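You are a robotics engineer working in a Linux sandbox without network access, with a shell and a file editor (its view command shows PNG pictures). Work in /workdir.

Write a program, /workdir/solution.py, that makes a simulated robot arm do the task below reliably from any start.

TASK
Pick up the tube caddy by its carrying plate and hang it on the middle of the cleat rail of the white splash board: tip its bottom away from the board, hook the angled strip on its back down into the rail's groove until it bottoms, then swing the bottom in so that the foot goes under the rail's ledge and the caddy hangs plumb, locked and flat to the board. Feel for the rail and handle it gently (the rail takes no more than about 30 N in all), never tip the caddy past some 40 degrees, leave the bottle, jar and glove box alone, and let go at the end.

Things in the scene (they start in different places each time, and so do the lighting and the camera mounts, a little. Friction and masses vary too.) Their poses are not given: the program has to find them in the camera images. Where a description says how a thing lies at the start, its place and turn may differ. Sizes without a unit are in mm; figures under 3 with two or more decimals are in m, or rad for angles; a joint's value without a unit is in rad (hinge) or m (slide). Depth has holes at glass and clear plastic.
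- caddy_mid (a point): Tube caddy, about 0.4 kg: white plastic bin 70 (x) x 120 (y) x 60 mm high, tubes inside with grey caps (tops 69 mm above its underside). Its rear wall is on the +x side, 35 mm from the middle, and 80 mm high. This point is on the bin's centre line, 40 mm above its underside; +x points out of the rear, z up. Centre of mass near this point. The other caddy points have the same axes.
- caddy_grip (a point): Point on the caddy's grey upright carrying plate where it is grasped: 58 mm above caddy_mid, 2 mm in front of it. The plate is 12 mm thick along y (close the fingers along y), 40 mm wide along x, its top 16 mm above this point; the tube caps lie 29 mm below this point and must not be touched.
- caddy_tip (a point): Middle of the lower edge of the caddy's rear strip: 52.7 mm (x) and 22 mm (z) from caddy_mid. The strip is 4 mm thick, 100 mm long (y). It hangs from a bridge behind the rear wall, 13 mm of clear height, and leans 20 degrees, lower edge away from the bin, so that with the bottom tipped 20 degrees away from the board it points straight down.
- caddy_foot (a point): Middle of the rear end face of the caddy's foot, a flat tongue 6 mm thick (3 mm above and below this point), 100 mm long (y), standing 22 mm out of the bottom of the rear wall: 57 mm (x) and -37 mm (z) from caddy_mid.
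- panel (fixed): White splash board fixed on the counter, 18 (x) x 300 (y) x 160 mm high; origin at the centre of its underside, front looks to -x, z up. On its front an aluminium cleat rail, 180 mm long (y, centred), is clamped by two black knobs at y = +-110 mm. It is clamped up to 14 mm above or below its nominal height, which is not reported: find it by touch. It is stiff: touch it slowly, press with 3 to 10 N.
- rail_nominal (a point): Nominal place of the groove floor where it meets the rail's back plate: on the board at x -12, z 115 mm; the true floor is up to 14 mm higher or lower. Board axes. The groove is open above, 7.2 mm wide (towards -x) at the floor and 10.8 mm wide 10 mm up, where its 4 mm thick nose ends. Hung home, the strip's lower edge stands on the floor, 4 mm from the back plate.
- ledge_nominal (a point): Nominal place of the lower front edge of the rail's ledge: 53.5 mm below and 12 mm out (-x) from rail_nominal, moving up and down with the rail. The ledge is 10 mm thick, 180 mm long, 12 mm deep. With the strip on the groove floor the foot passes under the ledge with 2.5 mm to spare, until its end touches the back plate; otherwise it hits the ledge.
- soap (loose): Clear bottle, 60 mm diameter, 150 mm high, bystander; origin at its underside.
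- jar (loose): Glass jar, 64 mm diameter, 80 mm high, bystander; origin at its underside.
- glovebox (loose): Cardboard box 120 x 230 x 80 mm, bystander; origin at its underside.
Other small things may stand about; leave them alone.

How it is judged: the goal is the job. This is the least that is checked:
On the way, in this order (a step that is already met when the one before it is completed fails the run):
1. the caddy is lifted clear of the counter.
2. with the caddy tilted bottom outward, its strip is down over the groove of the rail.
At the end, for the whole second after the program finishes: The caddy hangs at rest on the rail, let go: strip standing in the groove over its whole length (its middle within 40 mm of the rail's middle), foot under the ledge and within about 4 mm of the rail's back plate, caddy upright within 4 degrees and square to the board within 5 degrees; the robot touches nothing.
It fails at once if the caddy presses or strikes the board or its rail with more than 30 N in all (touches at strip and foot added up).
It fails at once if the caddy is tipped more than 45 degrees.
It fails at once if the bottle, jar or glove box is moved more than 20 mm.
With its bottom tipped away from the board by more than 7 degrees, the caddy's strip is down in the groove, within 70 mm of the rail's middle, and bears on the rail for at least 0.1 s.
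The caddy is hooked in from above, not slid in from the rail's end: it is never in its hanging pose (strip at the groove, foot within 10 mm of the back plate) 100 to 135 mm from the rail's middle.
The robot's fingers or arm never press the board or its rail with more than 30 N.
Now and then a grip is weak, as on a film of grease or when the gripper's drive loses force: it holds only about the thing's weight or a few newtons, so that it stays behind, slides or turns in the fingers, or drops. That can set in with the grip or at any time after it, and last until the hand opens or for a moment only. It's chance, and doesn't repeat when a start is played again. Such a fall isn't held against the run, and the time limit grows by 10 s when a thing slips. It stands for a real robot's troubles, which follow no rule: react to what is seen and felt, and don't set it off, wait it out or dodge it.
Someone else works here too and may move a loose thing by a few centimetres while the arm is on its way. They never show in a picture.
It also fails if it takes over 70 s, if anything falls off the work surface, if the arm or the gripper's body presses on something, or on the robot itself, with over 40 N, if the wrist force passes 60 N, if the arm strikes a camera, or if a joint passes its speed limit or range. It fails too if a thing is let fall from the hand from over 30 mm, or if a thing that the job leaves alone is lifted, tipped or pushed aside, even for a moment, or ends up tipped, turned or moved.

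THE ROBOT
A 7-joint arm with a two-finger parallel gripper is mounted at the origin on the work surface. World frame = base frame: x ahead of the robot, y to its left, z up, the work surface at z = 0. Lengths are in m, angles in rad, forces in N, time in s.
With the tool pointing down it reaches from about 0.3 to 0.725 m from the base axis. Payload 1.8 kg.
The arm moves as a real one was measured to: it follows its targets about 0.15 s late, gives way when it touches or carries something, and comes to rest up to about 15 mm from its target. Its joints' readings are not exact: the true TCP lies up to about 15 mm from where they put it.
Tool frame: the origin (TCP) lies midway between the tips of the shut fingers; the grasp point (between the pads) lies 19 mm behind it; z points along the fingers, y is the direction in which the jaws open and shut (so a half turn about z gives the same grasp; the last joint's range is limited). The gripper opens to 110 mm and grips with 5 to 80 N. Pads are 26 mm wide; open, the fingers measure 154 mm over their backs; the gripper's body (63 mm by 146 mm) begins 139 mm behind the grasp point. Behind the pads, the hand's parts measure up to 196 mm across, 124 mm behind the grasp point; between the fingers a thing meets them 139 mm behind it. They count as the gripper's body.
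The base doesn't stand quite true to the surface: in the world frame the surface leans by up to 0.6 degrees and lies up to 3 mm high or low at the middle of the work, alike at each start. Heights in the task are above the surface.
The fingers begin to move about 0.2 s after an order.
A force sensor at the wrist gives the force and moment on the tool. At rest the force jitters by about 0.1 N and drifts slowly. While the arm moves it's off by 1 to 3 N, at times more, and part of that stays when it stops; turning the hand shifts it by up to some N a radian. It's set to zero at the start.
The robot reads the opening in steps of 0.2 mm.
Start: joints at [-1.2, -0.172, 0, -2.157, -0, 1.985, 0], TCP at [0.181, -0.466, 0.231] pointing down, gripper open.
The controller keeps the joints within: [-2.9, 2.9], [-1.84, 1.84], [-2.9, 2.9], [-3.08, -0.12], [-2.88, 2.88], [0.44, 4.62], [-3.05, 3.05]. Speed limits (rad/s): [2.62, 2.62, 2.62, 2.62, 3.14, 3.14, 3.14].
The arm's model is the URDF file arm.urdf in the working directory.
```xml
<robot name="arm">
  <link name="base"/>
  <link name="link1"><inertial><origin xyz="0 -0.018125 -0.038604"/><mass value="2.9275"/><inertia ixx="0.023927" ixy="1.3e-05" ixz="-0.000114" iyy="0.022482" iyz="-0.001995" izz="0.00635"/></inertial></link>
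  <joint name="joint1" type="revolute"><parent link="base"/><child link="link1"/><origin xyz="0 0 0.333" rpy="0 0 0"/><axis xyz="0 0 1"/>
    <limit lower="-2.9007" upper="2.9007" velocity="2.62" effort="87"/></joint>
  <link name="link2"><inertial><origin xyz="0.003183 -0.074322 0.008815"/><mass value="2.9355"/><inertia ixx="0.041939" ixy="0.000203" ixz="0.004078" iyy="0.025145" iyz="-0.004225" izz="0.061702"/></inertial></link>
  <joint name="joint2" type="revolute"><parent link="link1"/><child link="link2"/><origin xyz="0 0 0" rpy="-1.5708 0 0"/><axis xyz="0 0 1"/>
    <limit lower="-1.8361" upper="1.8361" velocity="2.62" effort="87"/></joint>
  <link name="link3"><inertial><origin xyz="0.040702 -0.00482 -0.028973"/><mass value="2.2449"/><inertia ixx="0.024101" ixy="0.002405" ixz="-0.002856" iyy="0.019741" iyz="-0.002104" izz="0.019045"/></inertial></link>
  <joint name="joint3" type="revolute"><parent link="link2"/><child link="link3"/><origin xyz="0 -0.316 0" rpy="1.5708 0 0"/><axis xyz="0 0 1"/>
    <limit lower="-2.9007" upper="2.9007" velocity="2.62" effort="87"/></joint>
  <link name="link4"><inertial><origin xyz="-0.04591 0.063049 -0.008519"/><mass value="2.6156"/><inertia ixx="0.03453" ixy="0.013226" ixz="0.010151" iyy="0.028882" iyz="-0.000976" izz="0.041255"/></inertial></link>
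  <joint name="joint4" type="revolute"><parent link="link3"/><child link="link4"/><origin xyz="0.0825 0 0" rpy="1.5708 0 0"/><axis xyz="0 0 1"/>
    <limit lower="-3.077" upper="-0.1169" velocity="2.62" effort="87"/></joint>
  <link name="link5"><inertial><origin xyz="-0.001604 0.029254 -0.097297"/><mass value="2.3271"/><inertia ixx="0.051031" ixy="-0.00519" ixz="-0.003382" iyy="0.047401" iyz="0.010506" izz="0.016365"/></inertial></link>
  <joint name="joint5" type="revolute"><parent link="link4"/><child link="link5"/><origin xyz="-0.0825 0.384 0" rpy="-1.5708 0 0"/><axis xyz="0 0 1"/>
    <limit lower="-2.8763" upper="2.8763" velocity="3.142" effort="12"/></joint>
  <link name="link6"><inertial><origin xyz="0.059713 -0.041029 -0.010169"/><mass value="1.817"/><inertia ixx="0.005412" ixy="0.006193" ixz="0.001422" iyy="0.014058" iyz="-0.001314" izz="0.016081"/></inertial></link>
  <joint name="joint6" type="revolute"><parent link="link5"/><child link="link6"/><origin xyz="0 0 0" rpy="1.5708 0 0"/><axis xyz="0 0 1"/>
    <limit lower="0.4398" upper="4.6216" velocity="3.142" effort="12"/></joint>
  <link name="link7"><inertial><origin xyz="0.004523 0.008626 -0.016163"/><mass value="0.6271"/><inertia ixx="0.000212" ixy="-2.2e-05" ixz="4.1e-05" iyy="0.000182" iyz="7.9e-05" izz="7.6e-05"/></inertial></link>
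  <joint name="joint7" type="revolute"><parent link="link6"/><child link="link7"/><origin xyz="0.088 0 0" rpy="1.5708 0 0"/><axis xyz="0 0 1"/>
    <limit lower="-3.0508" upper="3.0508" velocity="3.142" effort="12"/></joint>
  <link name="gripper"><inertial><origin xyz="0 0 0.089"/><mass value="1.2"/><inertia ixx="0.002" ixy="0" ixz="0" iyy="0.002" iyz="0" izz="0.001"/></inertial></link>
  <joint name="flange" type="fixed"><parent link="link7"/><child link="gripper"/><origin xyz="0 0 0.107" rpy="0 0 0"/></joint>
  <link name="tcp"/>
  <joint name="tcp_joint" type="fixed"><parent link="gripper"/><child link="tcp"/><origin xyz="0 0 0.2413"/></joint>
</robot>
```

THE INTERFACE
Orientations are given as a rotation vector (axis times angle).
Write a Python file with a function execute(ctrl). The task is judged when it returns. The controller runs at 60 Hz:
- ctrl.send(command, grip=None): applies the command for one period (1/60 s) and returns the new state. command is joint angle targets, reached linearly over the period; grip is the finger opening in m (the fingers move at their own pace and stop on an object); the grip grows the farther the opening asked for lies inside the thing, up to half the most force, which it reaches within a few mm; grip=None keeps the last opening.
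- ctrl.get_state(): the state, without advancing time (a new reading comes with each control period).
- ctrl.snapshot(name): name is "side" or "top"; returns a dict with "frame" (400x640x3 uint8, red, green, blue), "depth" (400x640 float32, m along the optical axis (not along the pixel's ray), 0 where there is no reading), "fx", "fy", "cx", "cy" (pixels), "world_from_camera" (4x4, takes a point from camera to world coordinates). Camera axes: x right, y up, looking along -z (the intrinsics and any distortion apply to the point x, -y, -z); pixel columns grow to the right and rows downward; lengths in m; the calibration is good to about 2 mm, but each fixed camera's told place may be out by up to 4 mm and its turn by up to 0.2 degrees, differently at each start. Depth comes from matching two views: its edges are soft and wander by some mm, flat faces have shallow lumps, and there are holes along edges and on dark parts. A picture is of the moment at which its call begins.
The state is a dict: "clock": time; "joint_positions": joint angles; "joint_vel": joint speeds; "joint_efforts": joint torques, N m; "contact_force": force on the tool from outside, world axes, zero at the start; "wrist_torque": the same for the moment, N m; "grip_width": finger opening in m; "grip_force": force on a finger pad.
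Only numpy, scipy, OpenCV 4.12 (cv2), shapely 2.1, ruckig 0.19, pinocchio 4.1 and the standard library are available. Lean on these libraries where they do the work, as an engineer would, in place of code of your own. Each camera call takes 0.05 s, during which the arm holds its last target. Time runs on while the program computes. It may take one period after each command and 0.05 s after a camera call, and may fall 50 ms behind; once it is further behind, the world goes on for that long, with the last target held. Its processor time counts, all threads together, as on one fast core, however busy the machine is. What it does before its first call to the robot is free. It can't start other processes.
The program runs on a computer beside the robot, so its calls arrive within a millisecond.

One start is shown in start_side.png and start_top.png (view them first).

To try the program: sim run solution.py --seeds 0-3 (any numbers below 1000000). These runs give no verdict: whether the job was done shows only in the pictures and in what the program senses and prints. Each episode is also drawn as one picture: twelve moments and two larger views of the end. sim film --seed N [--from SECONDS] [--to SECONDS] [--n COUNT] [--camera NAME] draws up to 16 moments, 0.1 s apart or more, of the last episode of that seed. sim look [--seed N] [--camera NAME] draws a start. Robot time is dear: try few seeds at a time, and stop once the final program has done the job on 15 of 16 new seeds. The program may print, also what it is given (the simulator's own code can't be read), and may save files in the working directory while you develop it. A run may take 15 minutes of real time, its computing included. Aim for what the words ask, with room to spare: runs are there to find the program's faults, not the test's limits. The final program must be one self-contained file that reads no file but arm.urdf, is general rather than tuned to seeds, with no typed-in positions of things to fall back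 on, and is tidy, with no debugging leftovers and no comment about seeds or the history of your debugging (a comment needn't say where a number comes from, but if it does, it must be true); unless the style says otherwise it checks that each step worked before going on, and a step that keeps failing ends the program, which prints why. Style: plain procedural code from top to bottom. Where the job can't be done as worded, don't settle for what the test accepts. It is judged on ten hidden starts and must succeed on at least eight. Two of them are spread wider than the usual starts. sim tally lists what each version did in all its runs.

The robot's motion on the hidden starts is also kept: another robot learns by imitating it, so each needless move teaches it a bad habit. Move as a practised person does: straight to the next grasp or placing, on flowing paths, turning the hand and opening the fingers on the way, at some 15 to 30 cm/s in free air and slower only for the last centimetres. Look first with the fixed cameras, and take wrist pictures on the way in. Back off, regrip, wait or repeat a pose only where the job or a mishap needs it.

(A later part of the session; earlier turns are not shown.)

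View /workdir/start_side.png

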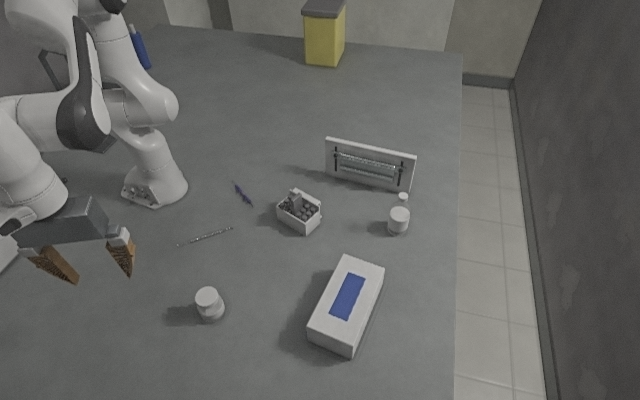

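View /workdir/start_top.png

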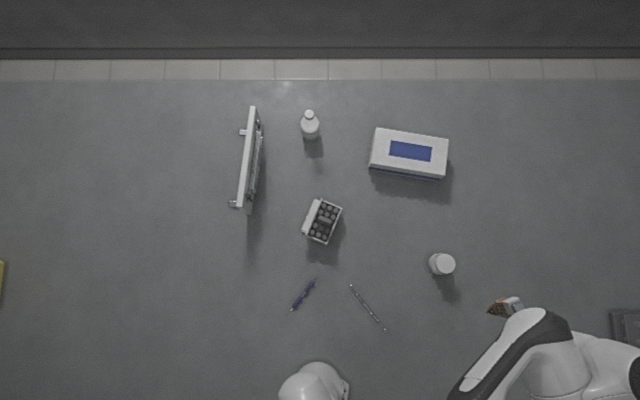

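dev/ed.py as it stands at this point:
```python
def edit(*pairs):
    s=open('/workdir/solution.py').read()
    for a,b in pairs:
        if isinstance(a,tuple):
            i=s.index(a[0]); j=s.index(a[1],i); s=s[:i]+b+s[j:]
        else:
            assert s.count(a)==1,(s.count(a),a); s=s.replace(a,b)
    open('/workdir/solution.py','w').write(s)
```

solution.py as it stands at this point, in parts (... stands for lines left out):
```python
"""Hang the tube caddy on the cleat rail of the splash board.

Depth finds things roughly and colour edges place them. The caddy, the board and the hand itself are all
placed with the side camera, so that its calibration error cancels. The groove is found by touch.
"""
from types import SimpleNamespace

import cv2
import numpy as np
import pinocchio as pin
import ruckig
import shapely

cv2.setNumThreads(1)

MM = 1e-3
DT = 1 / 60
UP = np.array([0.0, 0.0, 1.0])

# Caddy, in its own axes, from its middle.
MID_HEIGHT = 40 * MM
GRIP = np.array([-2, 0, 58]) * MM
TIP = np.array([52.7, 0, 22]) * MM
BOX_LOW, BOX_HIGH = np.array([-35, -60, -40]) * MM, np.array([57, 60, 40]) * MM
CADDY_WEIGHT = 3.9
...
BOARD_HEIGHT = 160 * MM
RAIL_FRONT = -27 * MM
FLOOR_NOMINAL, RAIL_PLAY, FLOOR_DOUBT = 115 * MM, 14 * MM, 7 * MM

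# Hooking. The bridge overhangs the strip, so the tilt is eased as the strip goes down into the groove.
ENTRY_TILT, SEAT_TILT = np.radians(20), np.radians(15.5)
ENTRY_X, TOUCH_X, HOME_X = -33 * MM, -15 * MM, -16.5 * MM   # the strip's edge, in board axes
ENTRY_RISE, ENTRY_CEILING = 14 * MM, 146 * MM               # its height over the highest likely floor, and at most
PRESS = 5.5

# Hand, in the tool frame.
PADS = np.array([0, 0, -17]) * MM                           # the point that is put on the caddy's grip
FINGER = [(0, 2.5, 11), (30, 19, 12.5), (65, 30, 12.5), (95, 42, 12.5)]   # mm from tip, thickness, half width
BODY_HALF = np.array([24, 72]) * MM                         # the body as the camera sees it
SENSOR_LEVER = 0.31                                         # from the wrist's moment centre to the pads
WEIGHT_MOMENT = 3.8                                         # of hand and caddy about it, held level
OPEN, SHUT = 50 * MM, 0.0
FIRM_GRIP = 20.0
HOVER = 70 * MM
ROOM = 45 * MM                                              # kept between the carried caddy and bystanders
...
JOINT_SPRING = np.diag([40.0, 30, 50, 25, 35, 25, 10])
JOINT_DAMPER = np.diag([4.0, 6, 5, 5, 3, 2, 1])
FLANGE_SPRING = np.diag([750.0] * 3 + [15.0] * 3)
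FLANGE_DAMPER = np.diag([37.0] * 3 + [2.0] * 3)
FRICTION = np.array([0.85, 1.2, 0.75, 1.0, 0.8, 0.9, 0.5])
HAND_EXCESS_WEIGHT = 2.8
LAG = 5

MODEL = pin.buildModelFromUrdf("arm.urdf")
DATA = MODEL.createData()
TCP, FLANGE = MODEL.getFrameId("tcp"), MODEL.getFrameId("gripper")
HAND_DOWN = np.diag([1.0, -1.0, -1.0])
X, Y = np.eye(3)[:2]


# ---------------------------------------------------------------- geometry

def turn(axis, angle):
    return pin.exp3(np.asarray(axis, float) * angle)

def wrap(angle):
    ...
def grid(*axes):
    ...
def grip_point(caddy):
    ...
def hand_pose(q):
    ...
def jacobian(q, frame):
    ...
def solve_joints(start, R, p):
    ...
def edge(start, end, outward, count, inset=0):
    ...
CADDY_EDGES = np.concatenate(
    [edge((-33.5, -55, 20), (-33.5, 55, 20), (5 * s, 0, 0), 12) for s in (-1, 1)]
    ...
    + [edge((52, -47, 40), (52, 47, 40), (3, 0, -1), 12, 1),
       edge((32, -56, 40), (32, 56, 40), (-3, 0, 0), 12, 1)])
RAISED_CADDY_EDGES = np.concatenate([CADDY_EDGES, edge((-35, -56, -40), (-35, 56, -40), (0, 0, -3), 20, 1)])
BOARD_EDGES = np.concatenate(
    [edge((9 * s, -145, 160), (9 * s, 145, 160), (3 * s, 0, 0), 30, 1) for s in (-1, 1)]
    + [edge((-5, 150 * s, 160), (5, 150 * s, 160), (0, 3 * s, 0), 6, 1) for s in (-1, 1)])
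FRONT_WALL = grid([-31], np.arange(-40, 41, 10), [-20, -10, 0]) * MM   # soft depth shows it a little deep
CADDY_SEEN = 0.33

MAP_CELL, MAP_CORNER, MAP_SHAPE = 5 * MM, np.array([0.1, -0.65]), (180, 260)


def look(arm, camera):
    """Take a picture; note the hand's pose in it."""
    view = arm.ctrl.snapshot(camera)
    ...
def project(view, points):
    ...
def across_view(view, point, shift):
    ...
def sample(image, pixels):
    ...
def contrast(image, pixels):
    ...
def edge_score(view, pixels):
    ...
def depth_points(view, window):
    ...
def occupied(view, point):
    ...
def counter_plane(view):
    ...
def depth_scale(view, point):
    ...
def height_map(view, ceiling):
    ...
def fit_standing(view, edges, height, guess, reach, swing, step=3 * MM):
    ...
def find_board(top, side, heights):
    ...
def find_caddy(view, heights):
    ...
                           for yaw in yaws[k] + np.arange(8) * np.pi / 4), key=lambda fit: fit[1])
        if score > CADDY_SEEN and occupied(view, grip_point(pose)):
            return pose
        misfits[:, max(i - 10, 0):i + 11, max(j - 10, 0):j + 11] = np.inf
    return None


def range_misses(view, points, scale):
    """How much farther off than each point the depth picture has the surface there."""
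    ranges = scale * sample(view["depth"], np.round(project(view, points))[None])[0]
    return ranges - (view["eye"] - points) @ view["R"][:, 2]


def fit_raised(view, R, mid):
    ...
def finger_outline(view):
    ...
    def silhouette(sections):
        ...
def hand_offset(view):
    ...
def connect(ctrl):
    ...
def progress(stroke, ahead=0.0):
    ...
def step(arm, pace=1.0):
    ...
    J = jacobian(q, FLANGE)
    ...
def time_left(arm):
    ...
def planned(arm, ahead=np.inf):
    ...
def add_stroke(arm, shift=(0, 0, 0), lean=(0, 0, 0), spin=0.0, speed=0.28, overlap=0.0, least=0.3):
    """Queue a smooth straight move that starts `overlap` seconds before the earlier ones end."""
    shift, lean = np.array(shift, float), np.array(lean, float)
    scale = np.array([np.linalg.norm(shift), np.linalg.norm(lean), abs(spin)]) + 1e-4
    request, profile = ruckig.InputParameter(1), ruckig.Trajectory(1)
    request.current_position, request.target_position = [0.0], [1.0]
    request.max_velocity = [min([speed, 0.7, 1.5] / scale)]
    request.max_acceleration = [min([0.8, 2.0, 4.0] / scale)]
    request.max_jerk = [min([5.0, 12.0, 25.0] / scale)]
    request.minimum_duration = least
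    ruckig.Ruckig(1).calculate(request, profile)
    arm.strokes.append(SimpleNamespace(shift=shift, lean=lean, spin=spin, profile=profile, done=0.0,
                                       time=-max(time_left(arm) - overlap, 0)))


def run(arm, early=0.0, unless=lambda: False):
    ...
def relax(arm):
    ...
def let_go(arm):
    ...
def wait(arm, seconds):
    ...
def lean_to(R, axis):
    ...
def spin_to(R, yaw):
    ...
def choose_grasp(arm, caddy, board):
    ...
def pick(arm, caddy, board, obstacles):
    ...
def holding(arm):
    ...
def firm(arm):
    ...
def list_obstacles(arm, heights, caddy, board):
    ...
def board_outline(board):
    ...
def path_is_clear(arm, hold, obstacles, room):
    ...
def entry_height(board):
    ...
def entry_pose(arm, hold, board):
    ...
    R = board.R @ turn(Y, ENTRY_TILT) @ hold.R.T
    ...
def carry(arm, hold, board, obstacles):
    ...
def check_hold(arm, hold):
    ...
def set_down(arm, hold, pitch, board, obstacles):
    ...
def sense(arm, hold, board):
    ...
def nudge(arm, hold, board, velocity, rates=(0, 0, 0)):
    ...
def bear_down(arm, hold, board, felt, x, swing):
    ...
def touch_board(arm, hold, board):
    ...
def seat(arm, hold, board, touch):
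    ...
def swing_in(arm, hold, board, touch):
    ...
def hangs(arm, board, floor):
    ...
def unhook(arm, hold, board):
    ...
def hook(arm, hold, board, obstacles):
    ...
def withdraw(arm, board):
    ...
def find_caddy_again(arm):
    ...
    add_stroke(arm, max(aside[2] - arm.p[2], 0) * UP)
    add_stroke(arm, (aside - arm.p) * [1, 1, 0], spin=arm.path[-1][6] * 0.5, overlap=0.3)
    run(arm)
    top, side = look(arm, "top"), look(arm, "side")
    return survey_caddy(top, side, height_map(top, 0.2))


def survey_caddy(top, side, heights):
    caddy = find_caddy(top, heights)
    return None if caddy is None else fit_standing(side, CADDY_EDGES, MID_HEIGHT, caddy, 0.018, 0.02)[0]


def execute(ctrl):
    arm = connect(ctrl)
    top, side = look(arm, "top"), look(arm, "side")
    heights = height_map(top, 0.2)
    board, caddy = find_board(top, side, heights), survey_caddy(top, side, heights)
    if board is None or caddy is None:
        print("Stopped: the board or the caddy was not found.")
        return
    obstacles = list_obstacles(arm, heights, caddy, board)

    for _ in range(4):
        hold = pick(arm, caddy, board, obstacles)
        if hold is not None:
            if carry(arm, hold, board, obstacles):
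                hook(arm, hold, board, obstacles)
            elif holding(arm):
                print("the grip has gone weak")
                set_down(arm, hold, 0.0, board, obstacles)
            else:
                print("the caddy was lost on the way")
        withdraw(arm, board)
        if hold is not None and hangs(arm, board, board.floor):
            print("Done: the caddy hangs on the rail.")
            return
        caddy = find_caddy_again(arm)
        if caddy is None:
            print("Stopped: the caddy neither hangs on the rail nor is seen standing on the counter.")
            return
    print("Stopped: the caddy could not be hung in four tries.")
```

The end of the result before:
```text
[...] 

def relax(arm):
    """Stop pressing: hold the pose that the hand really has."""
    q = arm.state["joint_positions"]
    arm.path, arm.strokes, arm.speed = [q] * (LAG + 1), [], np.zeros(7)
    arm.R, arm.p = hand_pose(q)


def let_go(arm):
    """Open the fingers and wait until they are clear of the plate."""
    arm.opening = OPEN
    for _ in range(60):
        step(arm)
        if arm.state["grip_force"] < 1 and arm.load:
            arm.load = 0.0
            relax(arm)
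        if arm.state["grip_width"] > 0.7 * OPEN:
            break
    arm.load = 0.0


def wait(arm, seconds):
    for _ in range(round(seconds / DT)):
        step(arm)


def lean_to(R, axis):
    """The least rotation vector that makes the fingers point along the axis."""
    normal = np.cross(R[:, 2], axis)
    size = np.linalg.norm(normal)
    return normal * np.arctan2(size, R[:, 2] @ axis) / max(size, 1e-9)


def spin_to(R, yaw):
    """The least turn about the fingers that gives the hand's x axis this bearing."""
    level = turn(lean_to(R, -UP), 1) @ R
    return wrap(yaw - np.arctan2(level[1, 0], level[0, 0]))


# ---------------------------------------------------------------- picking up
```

```bash
cd /workdir; python3 - <<'E'
import sys,re; sys.path.insert(0,'dev')
from ed import edit
edit(
("UP = np.array([0.0, 0.0, 1.0])\n","Y, UP = np.eye(3)[1:]\n"),("X, Y = np.eye(3)[:2]\n",""),
("placed with the side camera, so that its calibration error cancels. The groove is found by touch.","placed with the side camera, so that its calibration error largely cancels. The rail's knobs show roughly\nwhere to start feeling for the groove; the board's face and the groove floor are found by touch."),
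(("def survey_caddy","def execute"),""),
("def range_misses",'''def survey_caddy(top, side, heights):
    """The standing caddy's (x, y, yaw) as the side camera has it, sought first from above; or None."""
    caddy = find_caddy(top, heights)
    if caddy is None:
        return find_caddy(side, height_map(side, 0.13))
    return fit_standing(side, CADDY_EDGES, MID_HEIGHT, caddy, 0.018, 0.02)[0]


def range_misses'''),
("CADDY_SEEN = 0.33\n","CADDY_SEEN = 0.33                                                      # edge score of a caddy in full view, at least\n"),
("LAG = 5\n","LAG = 5                                                     # periods by which it follows the led targets\n"),
("PRESS = 5.5\n","PRESS = 5.5                                                 # N on the groove floor\n"),
("scale = np.array([np.linalg.norm(shift), np.linalg.norm(lean), abs(spin)]) + 1e-4","scale = np.maximum([np.linalg.norm(shift), np.linalg.norm(lean), abs(spin)], 0.003)"),
)
E
python3 - <<'E'
from solution import *
r=np.random.default_rng(0); bad=0
for i in range(20000):
    a=SimpleNamespace(strokes=[]); f=lambda:r.choice([0,1,1])*10**r.uniform(-5,.4)
    add_stroke(a,f()*UP*.3,f()*Y*.3,f(),r.choice([.03,.1,.28]),0,r.choice([.3,1,1.1,r.uniform(.3,1.1)]))
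    s=a.strokes[0]; v=[progress(s,t) for t in np.linspace(0,s.profile.duration,9)]
    bad+= abs(v[-1]-1)>1e-6 or min(np.diff(v))<-1e-9
print('bad',bad)
E
sim run solution.py --seeds 100-107
```

```text
bad 0
seed 100: ran (14.42 s, 0.09 s of it while the program computed)
  peaks (forces smoothed over 0.04 s; joint_speed as a share of its limit): {'wrist_N': 6.63, 'joint_speed': 0.55}
  printed:
    Done: the caddy hangs on the rail.
seed 101: ran (14.49 s, 0.12 s of it while the program computed)
  peaks (forces smoothed over 0.04 s; joint_speed as a share of its limit): {'wrist_N': 6.24, 'joint_speed': 0.62}
  printed:
    Done: the caddy hangs on the rail.
seed 102: ran (14.51 s, 0.09 s of it while the program computed)
  peaks (forces smoothed over 0.04 s; joint_speed as a share of its limit): {'wrist_N': 7.11, 'joint_speed': 0.46}; upsets: ['caddy was moved 26 mm at 1.8 s']
  printed:
    Done: the caddy hangs on the rail.
seed 103: ran (13.87 s, 0.13 s of it while the program computed)
  peaks (forces smoothed over 0.04 s; joint_speed as a share of its limit): {'wrist_N': 6.94, 'joint_speed': 0.39}; upsets: ['caddy was moved 18 mm at 1.0 s']
  printed:
    Done: the caddy hangs on the rail.
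seed 104: ran (13.67 s, 0.11 s of it while the program computed)
  peaks (forces smoothed over 0.04 s; joint_speed as a share of its limit): {'wrist_N': 6.66, 'joint_speed': 0.6}
  printed:
    Done: the caddy hangs on the rail.
seed 105: ran (13.48 s, 0.1 s of it while the program computed)
  peaks (forces smoothed over 0.04 s; joint_speed as a share of its limit): {'wrist_N': 7.22, 'joint_speed': 0.42}; upsets: ['caddy was moved 29 mm at 1.9 s']
  printed:
    Done: the caddy hangs on the rail.
seed 106: ran (13.72 s, 0.09 s of it while the program computed)
  peaks (forces smoothed over 0.04 s; joint_speed as a share of its limit): {'wrist_N': 7.06, 'joint_speed': 0.4}
  printed:
    Done: the caddy hangs on the rail.
seed 107: ran (14.24 s, 0.09 s of it while the program computed)
  peaks (forces smoothed over 0.04 s; joint_speed as a share of its limit): {'wrist_N': 7.48, 'joint_speed': 0.54}
  printed:
    Done: the caddy hangs on the rail.
seed 100 drawn, picture: /workdir/pics/film_42_100.png
seed 101 drawn, picture: /workdir/pics/film_42_101.png
seed 102 drawn, picture: /workdir/pics/film_42_102.png
seed 103 drawn, picture: /workdir/pics/film_42_103.png
seed 104 drawn, picture: /workdir/pics/film_42_104.png
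seed 105 drawn, picture: /workdir/pics/film_42_105.png
seed 106 drawn, picture: /workdir/pics/film_42_106.png
seed 107 drawn, picture: /workdir/pics/film_42_107.png
8 run
```

```bash
cd /workdir; sim run solution.py --seeds 108-115 | grep -v drawn; python3 - <<'E'
import cv2,glob,numpy as np
ims=[]
for s in range(100,116):
    im=cv2.imread(glob.glob(f'pics/film_*_{s}.png')[0]); c=im[675:,600:][100:320,170:470]; c=cv2.resize(c,None,fx=1.6,fy=1.6,interpolation=2); c=np.clip(c*(245/np.percentile(c,99.5)),0,255).astype(np.uint8); cv2.putText(c,str(s),(5,20),0,.6,(0,255,255)); ims.append(c)
cv2.imwrite('dev/a.png',np.vstack([np.hstack(ims[i:i+4]) for i in range(0,16,4)]))
E
sim tally
```

View /workdir/dev/a.png

```text
seed 108: ran (14.36 s, 0.09 s of it while the program computed)
  peaks (forces smoothed over 0.04 s; joint_speed as a share of its limit): {'wrist_N': 7.4, 'joint_speed': 0.56}; upsets: ['caddy was moved 27 mm at 1.8 s']
  printed:
    Done: the caddy hangs on the rail.
seed 109: ran (13.62 s, 0.12 s of it while the program computed)
  peaks (forces smoothed over 0.04 s; joint_speed as a share of its limit): {'wrist_N': 6.94, 'joint_speed': 0.4}
  printed:
    Done: the caddy hangs on the rail.
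seed 110: ran (13.48 s, 0.1 s of it while the program computed)
  peaks (forces smoothed over 0.04 s; joint_speed as a share of its limit): {'wrist_N': 6.32, 'joint_speed': 0.27}
  printed:
    Done: the caddy hangs on the rail.
seed 111: ran (13.83 s, 0.1 s of it while the program computed)
  peaks (forces smoothed over 0.04 s; joint_speed as a share of its limit): {'wrist_N': 5.7, 'joint_speed': 0.51}
  printed:
    Done: the caddy hangs on the rail.
seed 112: ran (13.11 s, 0.11 s of it while the program computed)
  peaks (forces smoothed over 0.04 s; joint_speed as a share of its limit): {'wrist_N': 7.08, 'joint_speed': 0.4}
  printed:
    Done: the caddy hangs on the rail.
seed 113: ran (13.15 s, 0.07 s of it while the program computed)
  peaks (forces smoothed over 0.04 s; joint_speed as a share of its limit): {'wrist_N': 7.54, 'joint_speed': 0.42}
  printed:
    Done: the caddy hangs on the rail.
seed 114: ran (12.33 s, 0.13 s of it while the program computed)
  peaks (forces smoothed over 0.04 s; joint_speed as a share of its limit): {'wrist_N': 6.46, 'joint_speed': 0.57}
  printed:
    Done: the caddy hangs on the rail.
seed 115: ran (13.04 s, 0.11 s of it while the program computed)
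  peaks (forces smoothed over 0.04 s; joint_speed as a share of its limit): {'wrist_N': 6.88, 'joint_speed': 0.44}
  printed:
    Done: the caddy hangs on the rail.
8 run
versions 1-5: 23 runs
version 6, dev/faulty.py: 1 runs, on seeds 12; peak wrist force 6 N, highest fall 38 mm, largest shift of a thing to be left alone 0 mm
version 7, dev/faulty.py: 1 runs, on seeds 13; peak wrist force 6 N, highest fall 0 mm, largest shift of a thing to be left alone 0 mm
version 8, dev/faulty.py: 1 runs, on seeds 14; peak wrist force 6 N, highest fall 0 mm, largest shift of a thing to be left alone 0 mm
version 9, dev/faulty.py: 1 runs, on seeds 15; peak wrist force 8 N, highest fall 34 mm, largest shift of a thing to be left alone 0 mm
version 10, dev/faulty.py: 1 runs, on seeds 16; peak wrist force 6 N, highest fall 30 mm, largest shift of a thing to be left alone 0 mm
version 11, dev/faulty.py: 1 runs, on seeds 17; peak wrist force 6 N, highest fall 6 mm, largest shift of a thing to be left alone 0 mm
version 12, dev/faulty.py: 1 runs, on seeds 18; peak wrist force 7 N, highest fall 83 mm, largest shift of a thing to be left alone 0 mm
version 13, dev/faulty.py: 1 runs, on seeds 19; peak wrist force 8 N, highest fall 0 mm, largest shift of a thing to be left alone 0 mm
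version 14, dev/faulty.py: 1 runs, on seeds 19; peak wrist force 7 N, highest fall 0 mm, largest shift of a thing to be left alone 0 mm
version 15, dev/faulty.py: 1 runs, on seeds 20; peak wrist force 6 N, highest fall 0 mm, largest shift of a thing to be left alone 0 mm
version 16, dev/faulty.py: 1 runs, on seeds 21; peak wrist force 6 N, highest fall 0 mm, largest shift of a thing to be left alone 0 mm
version 17, solution.py as it stands: 16 runs, on seeds 100-115; peak wrist force 8 N, highest fall 0 mm, largest shift of a thing to be left alone 0 mm
```

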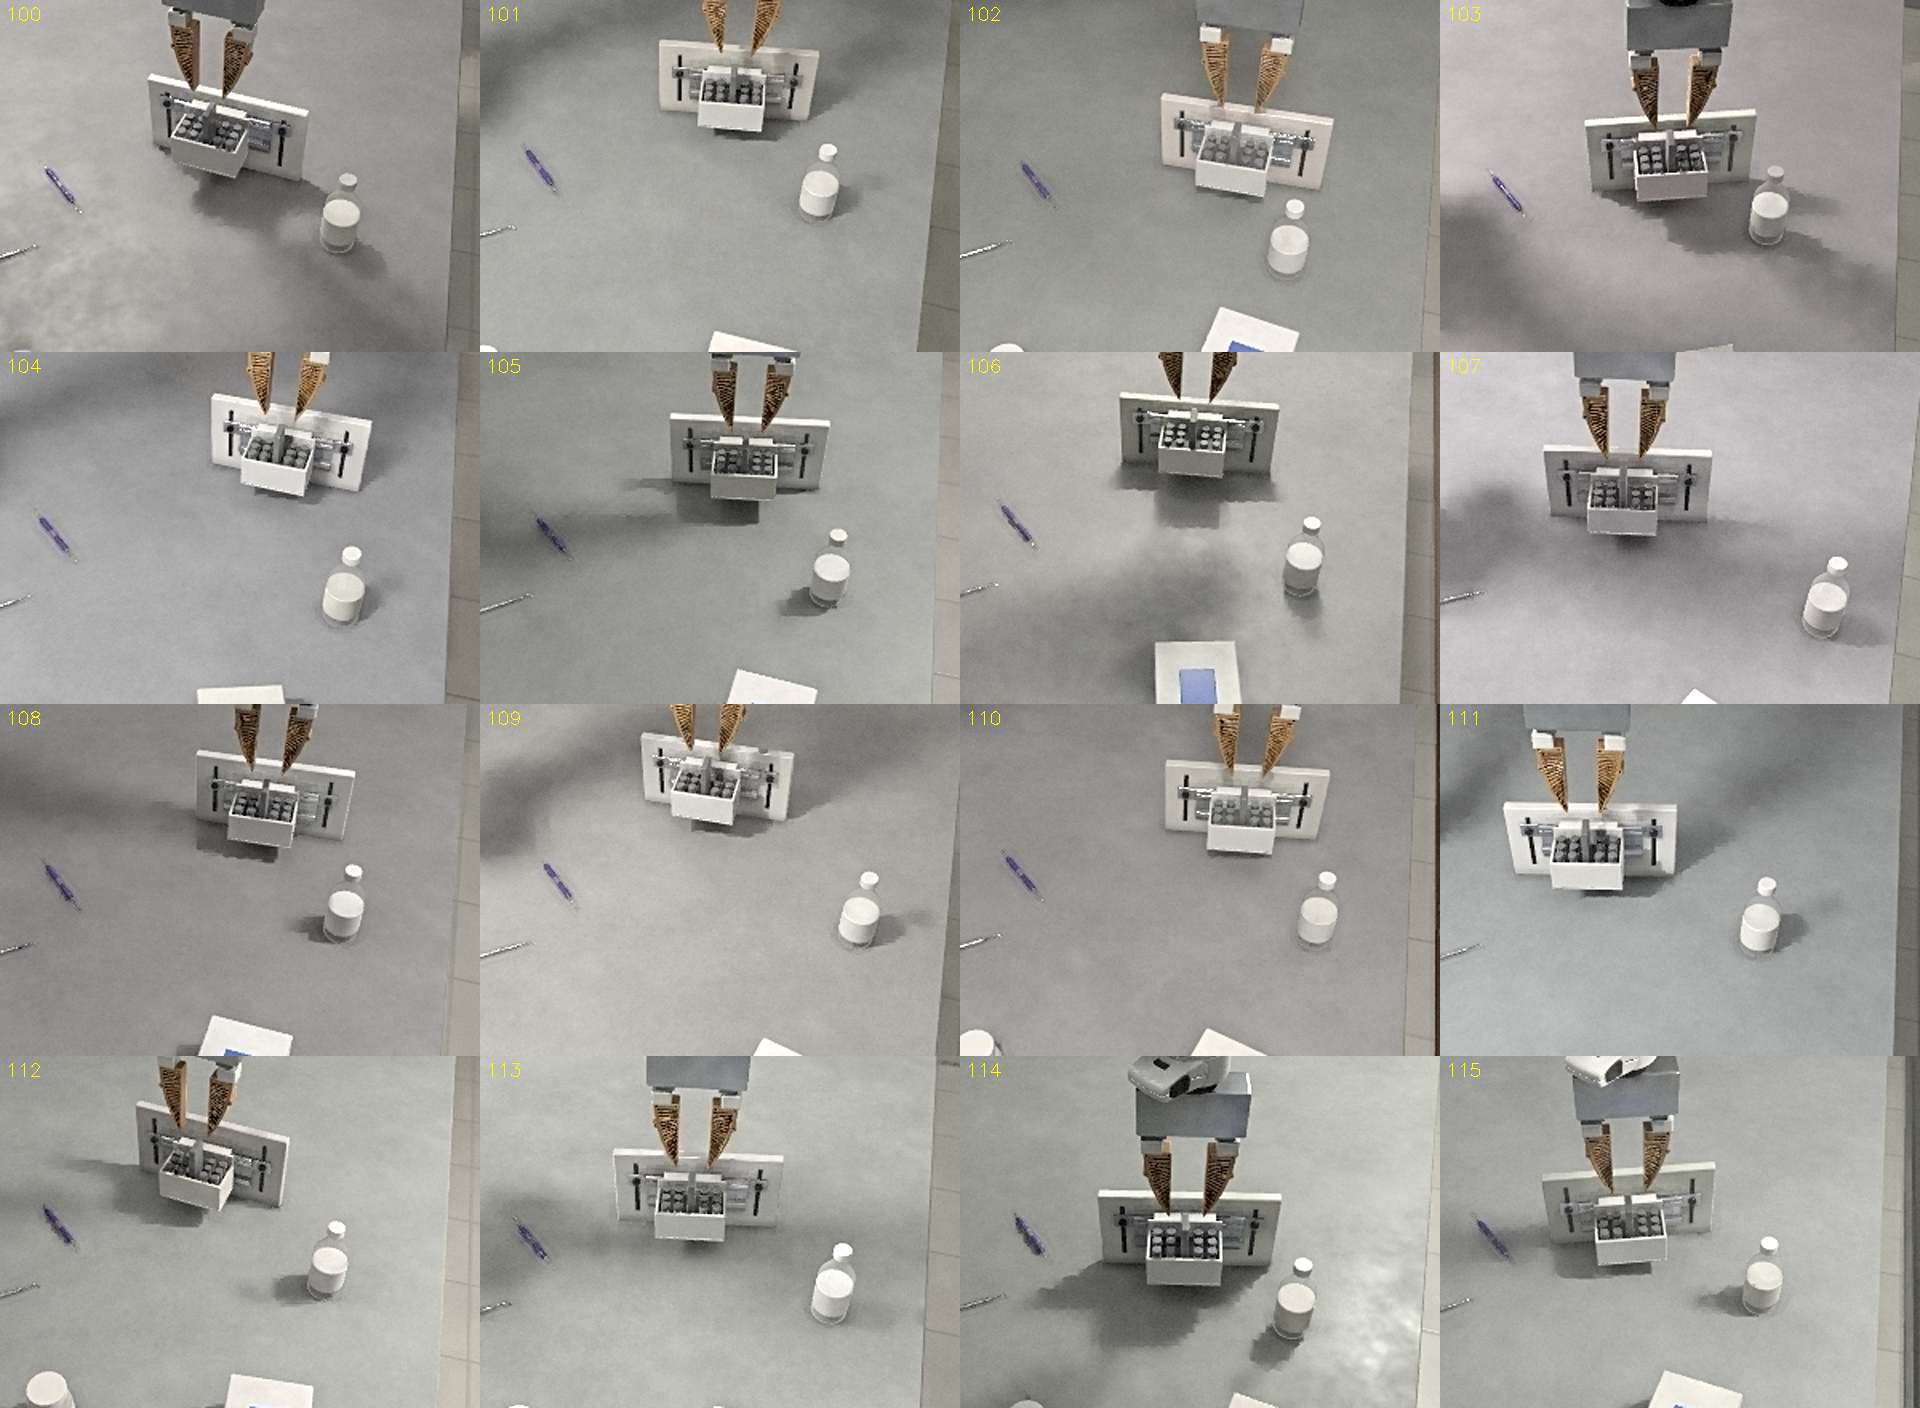

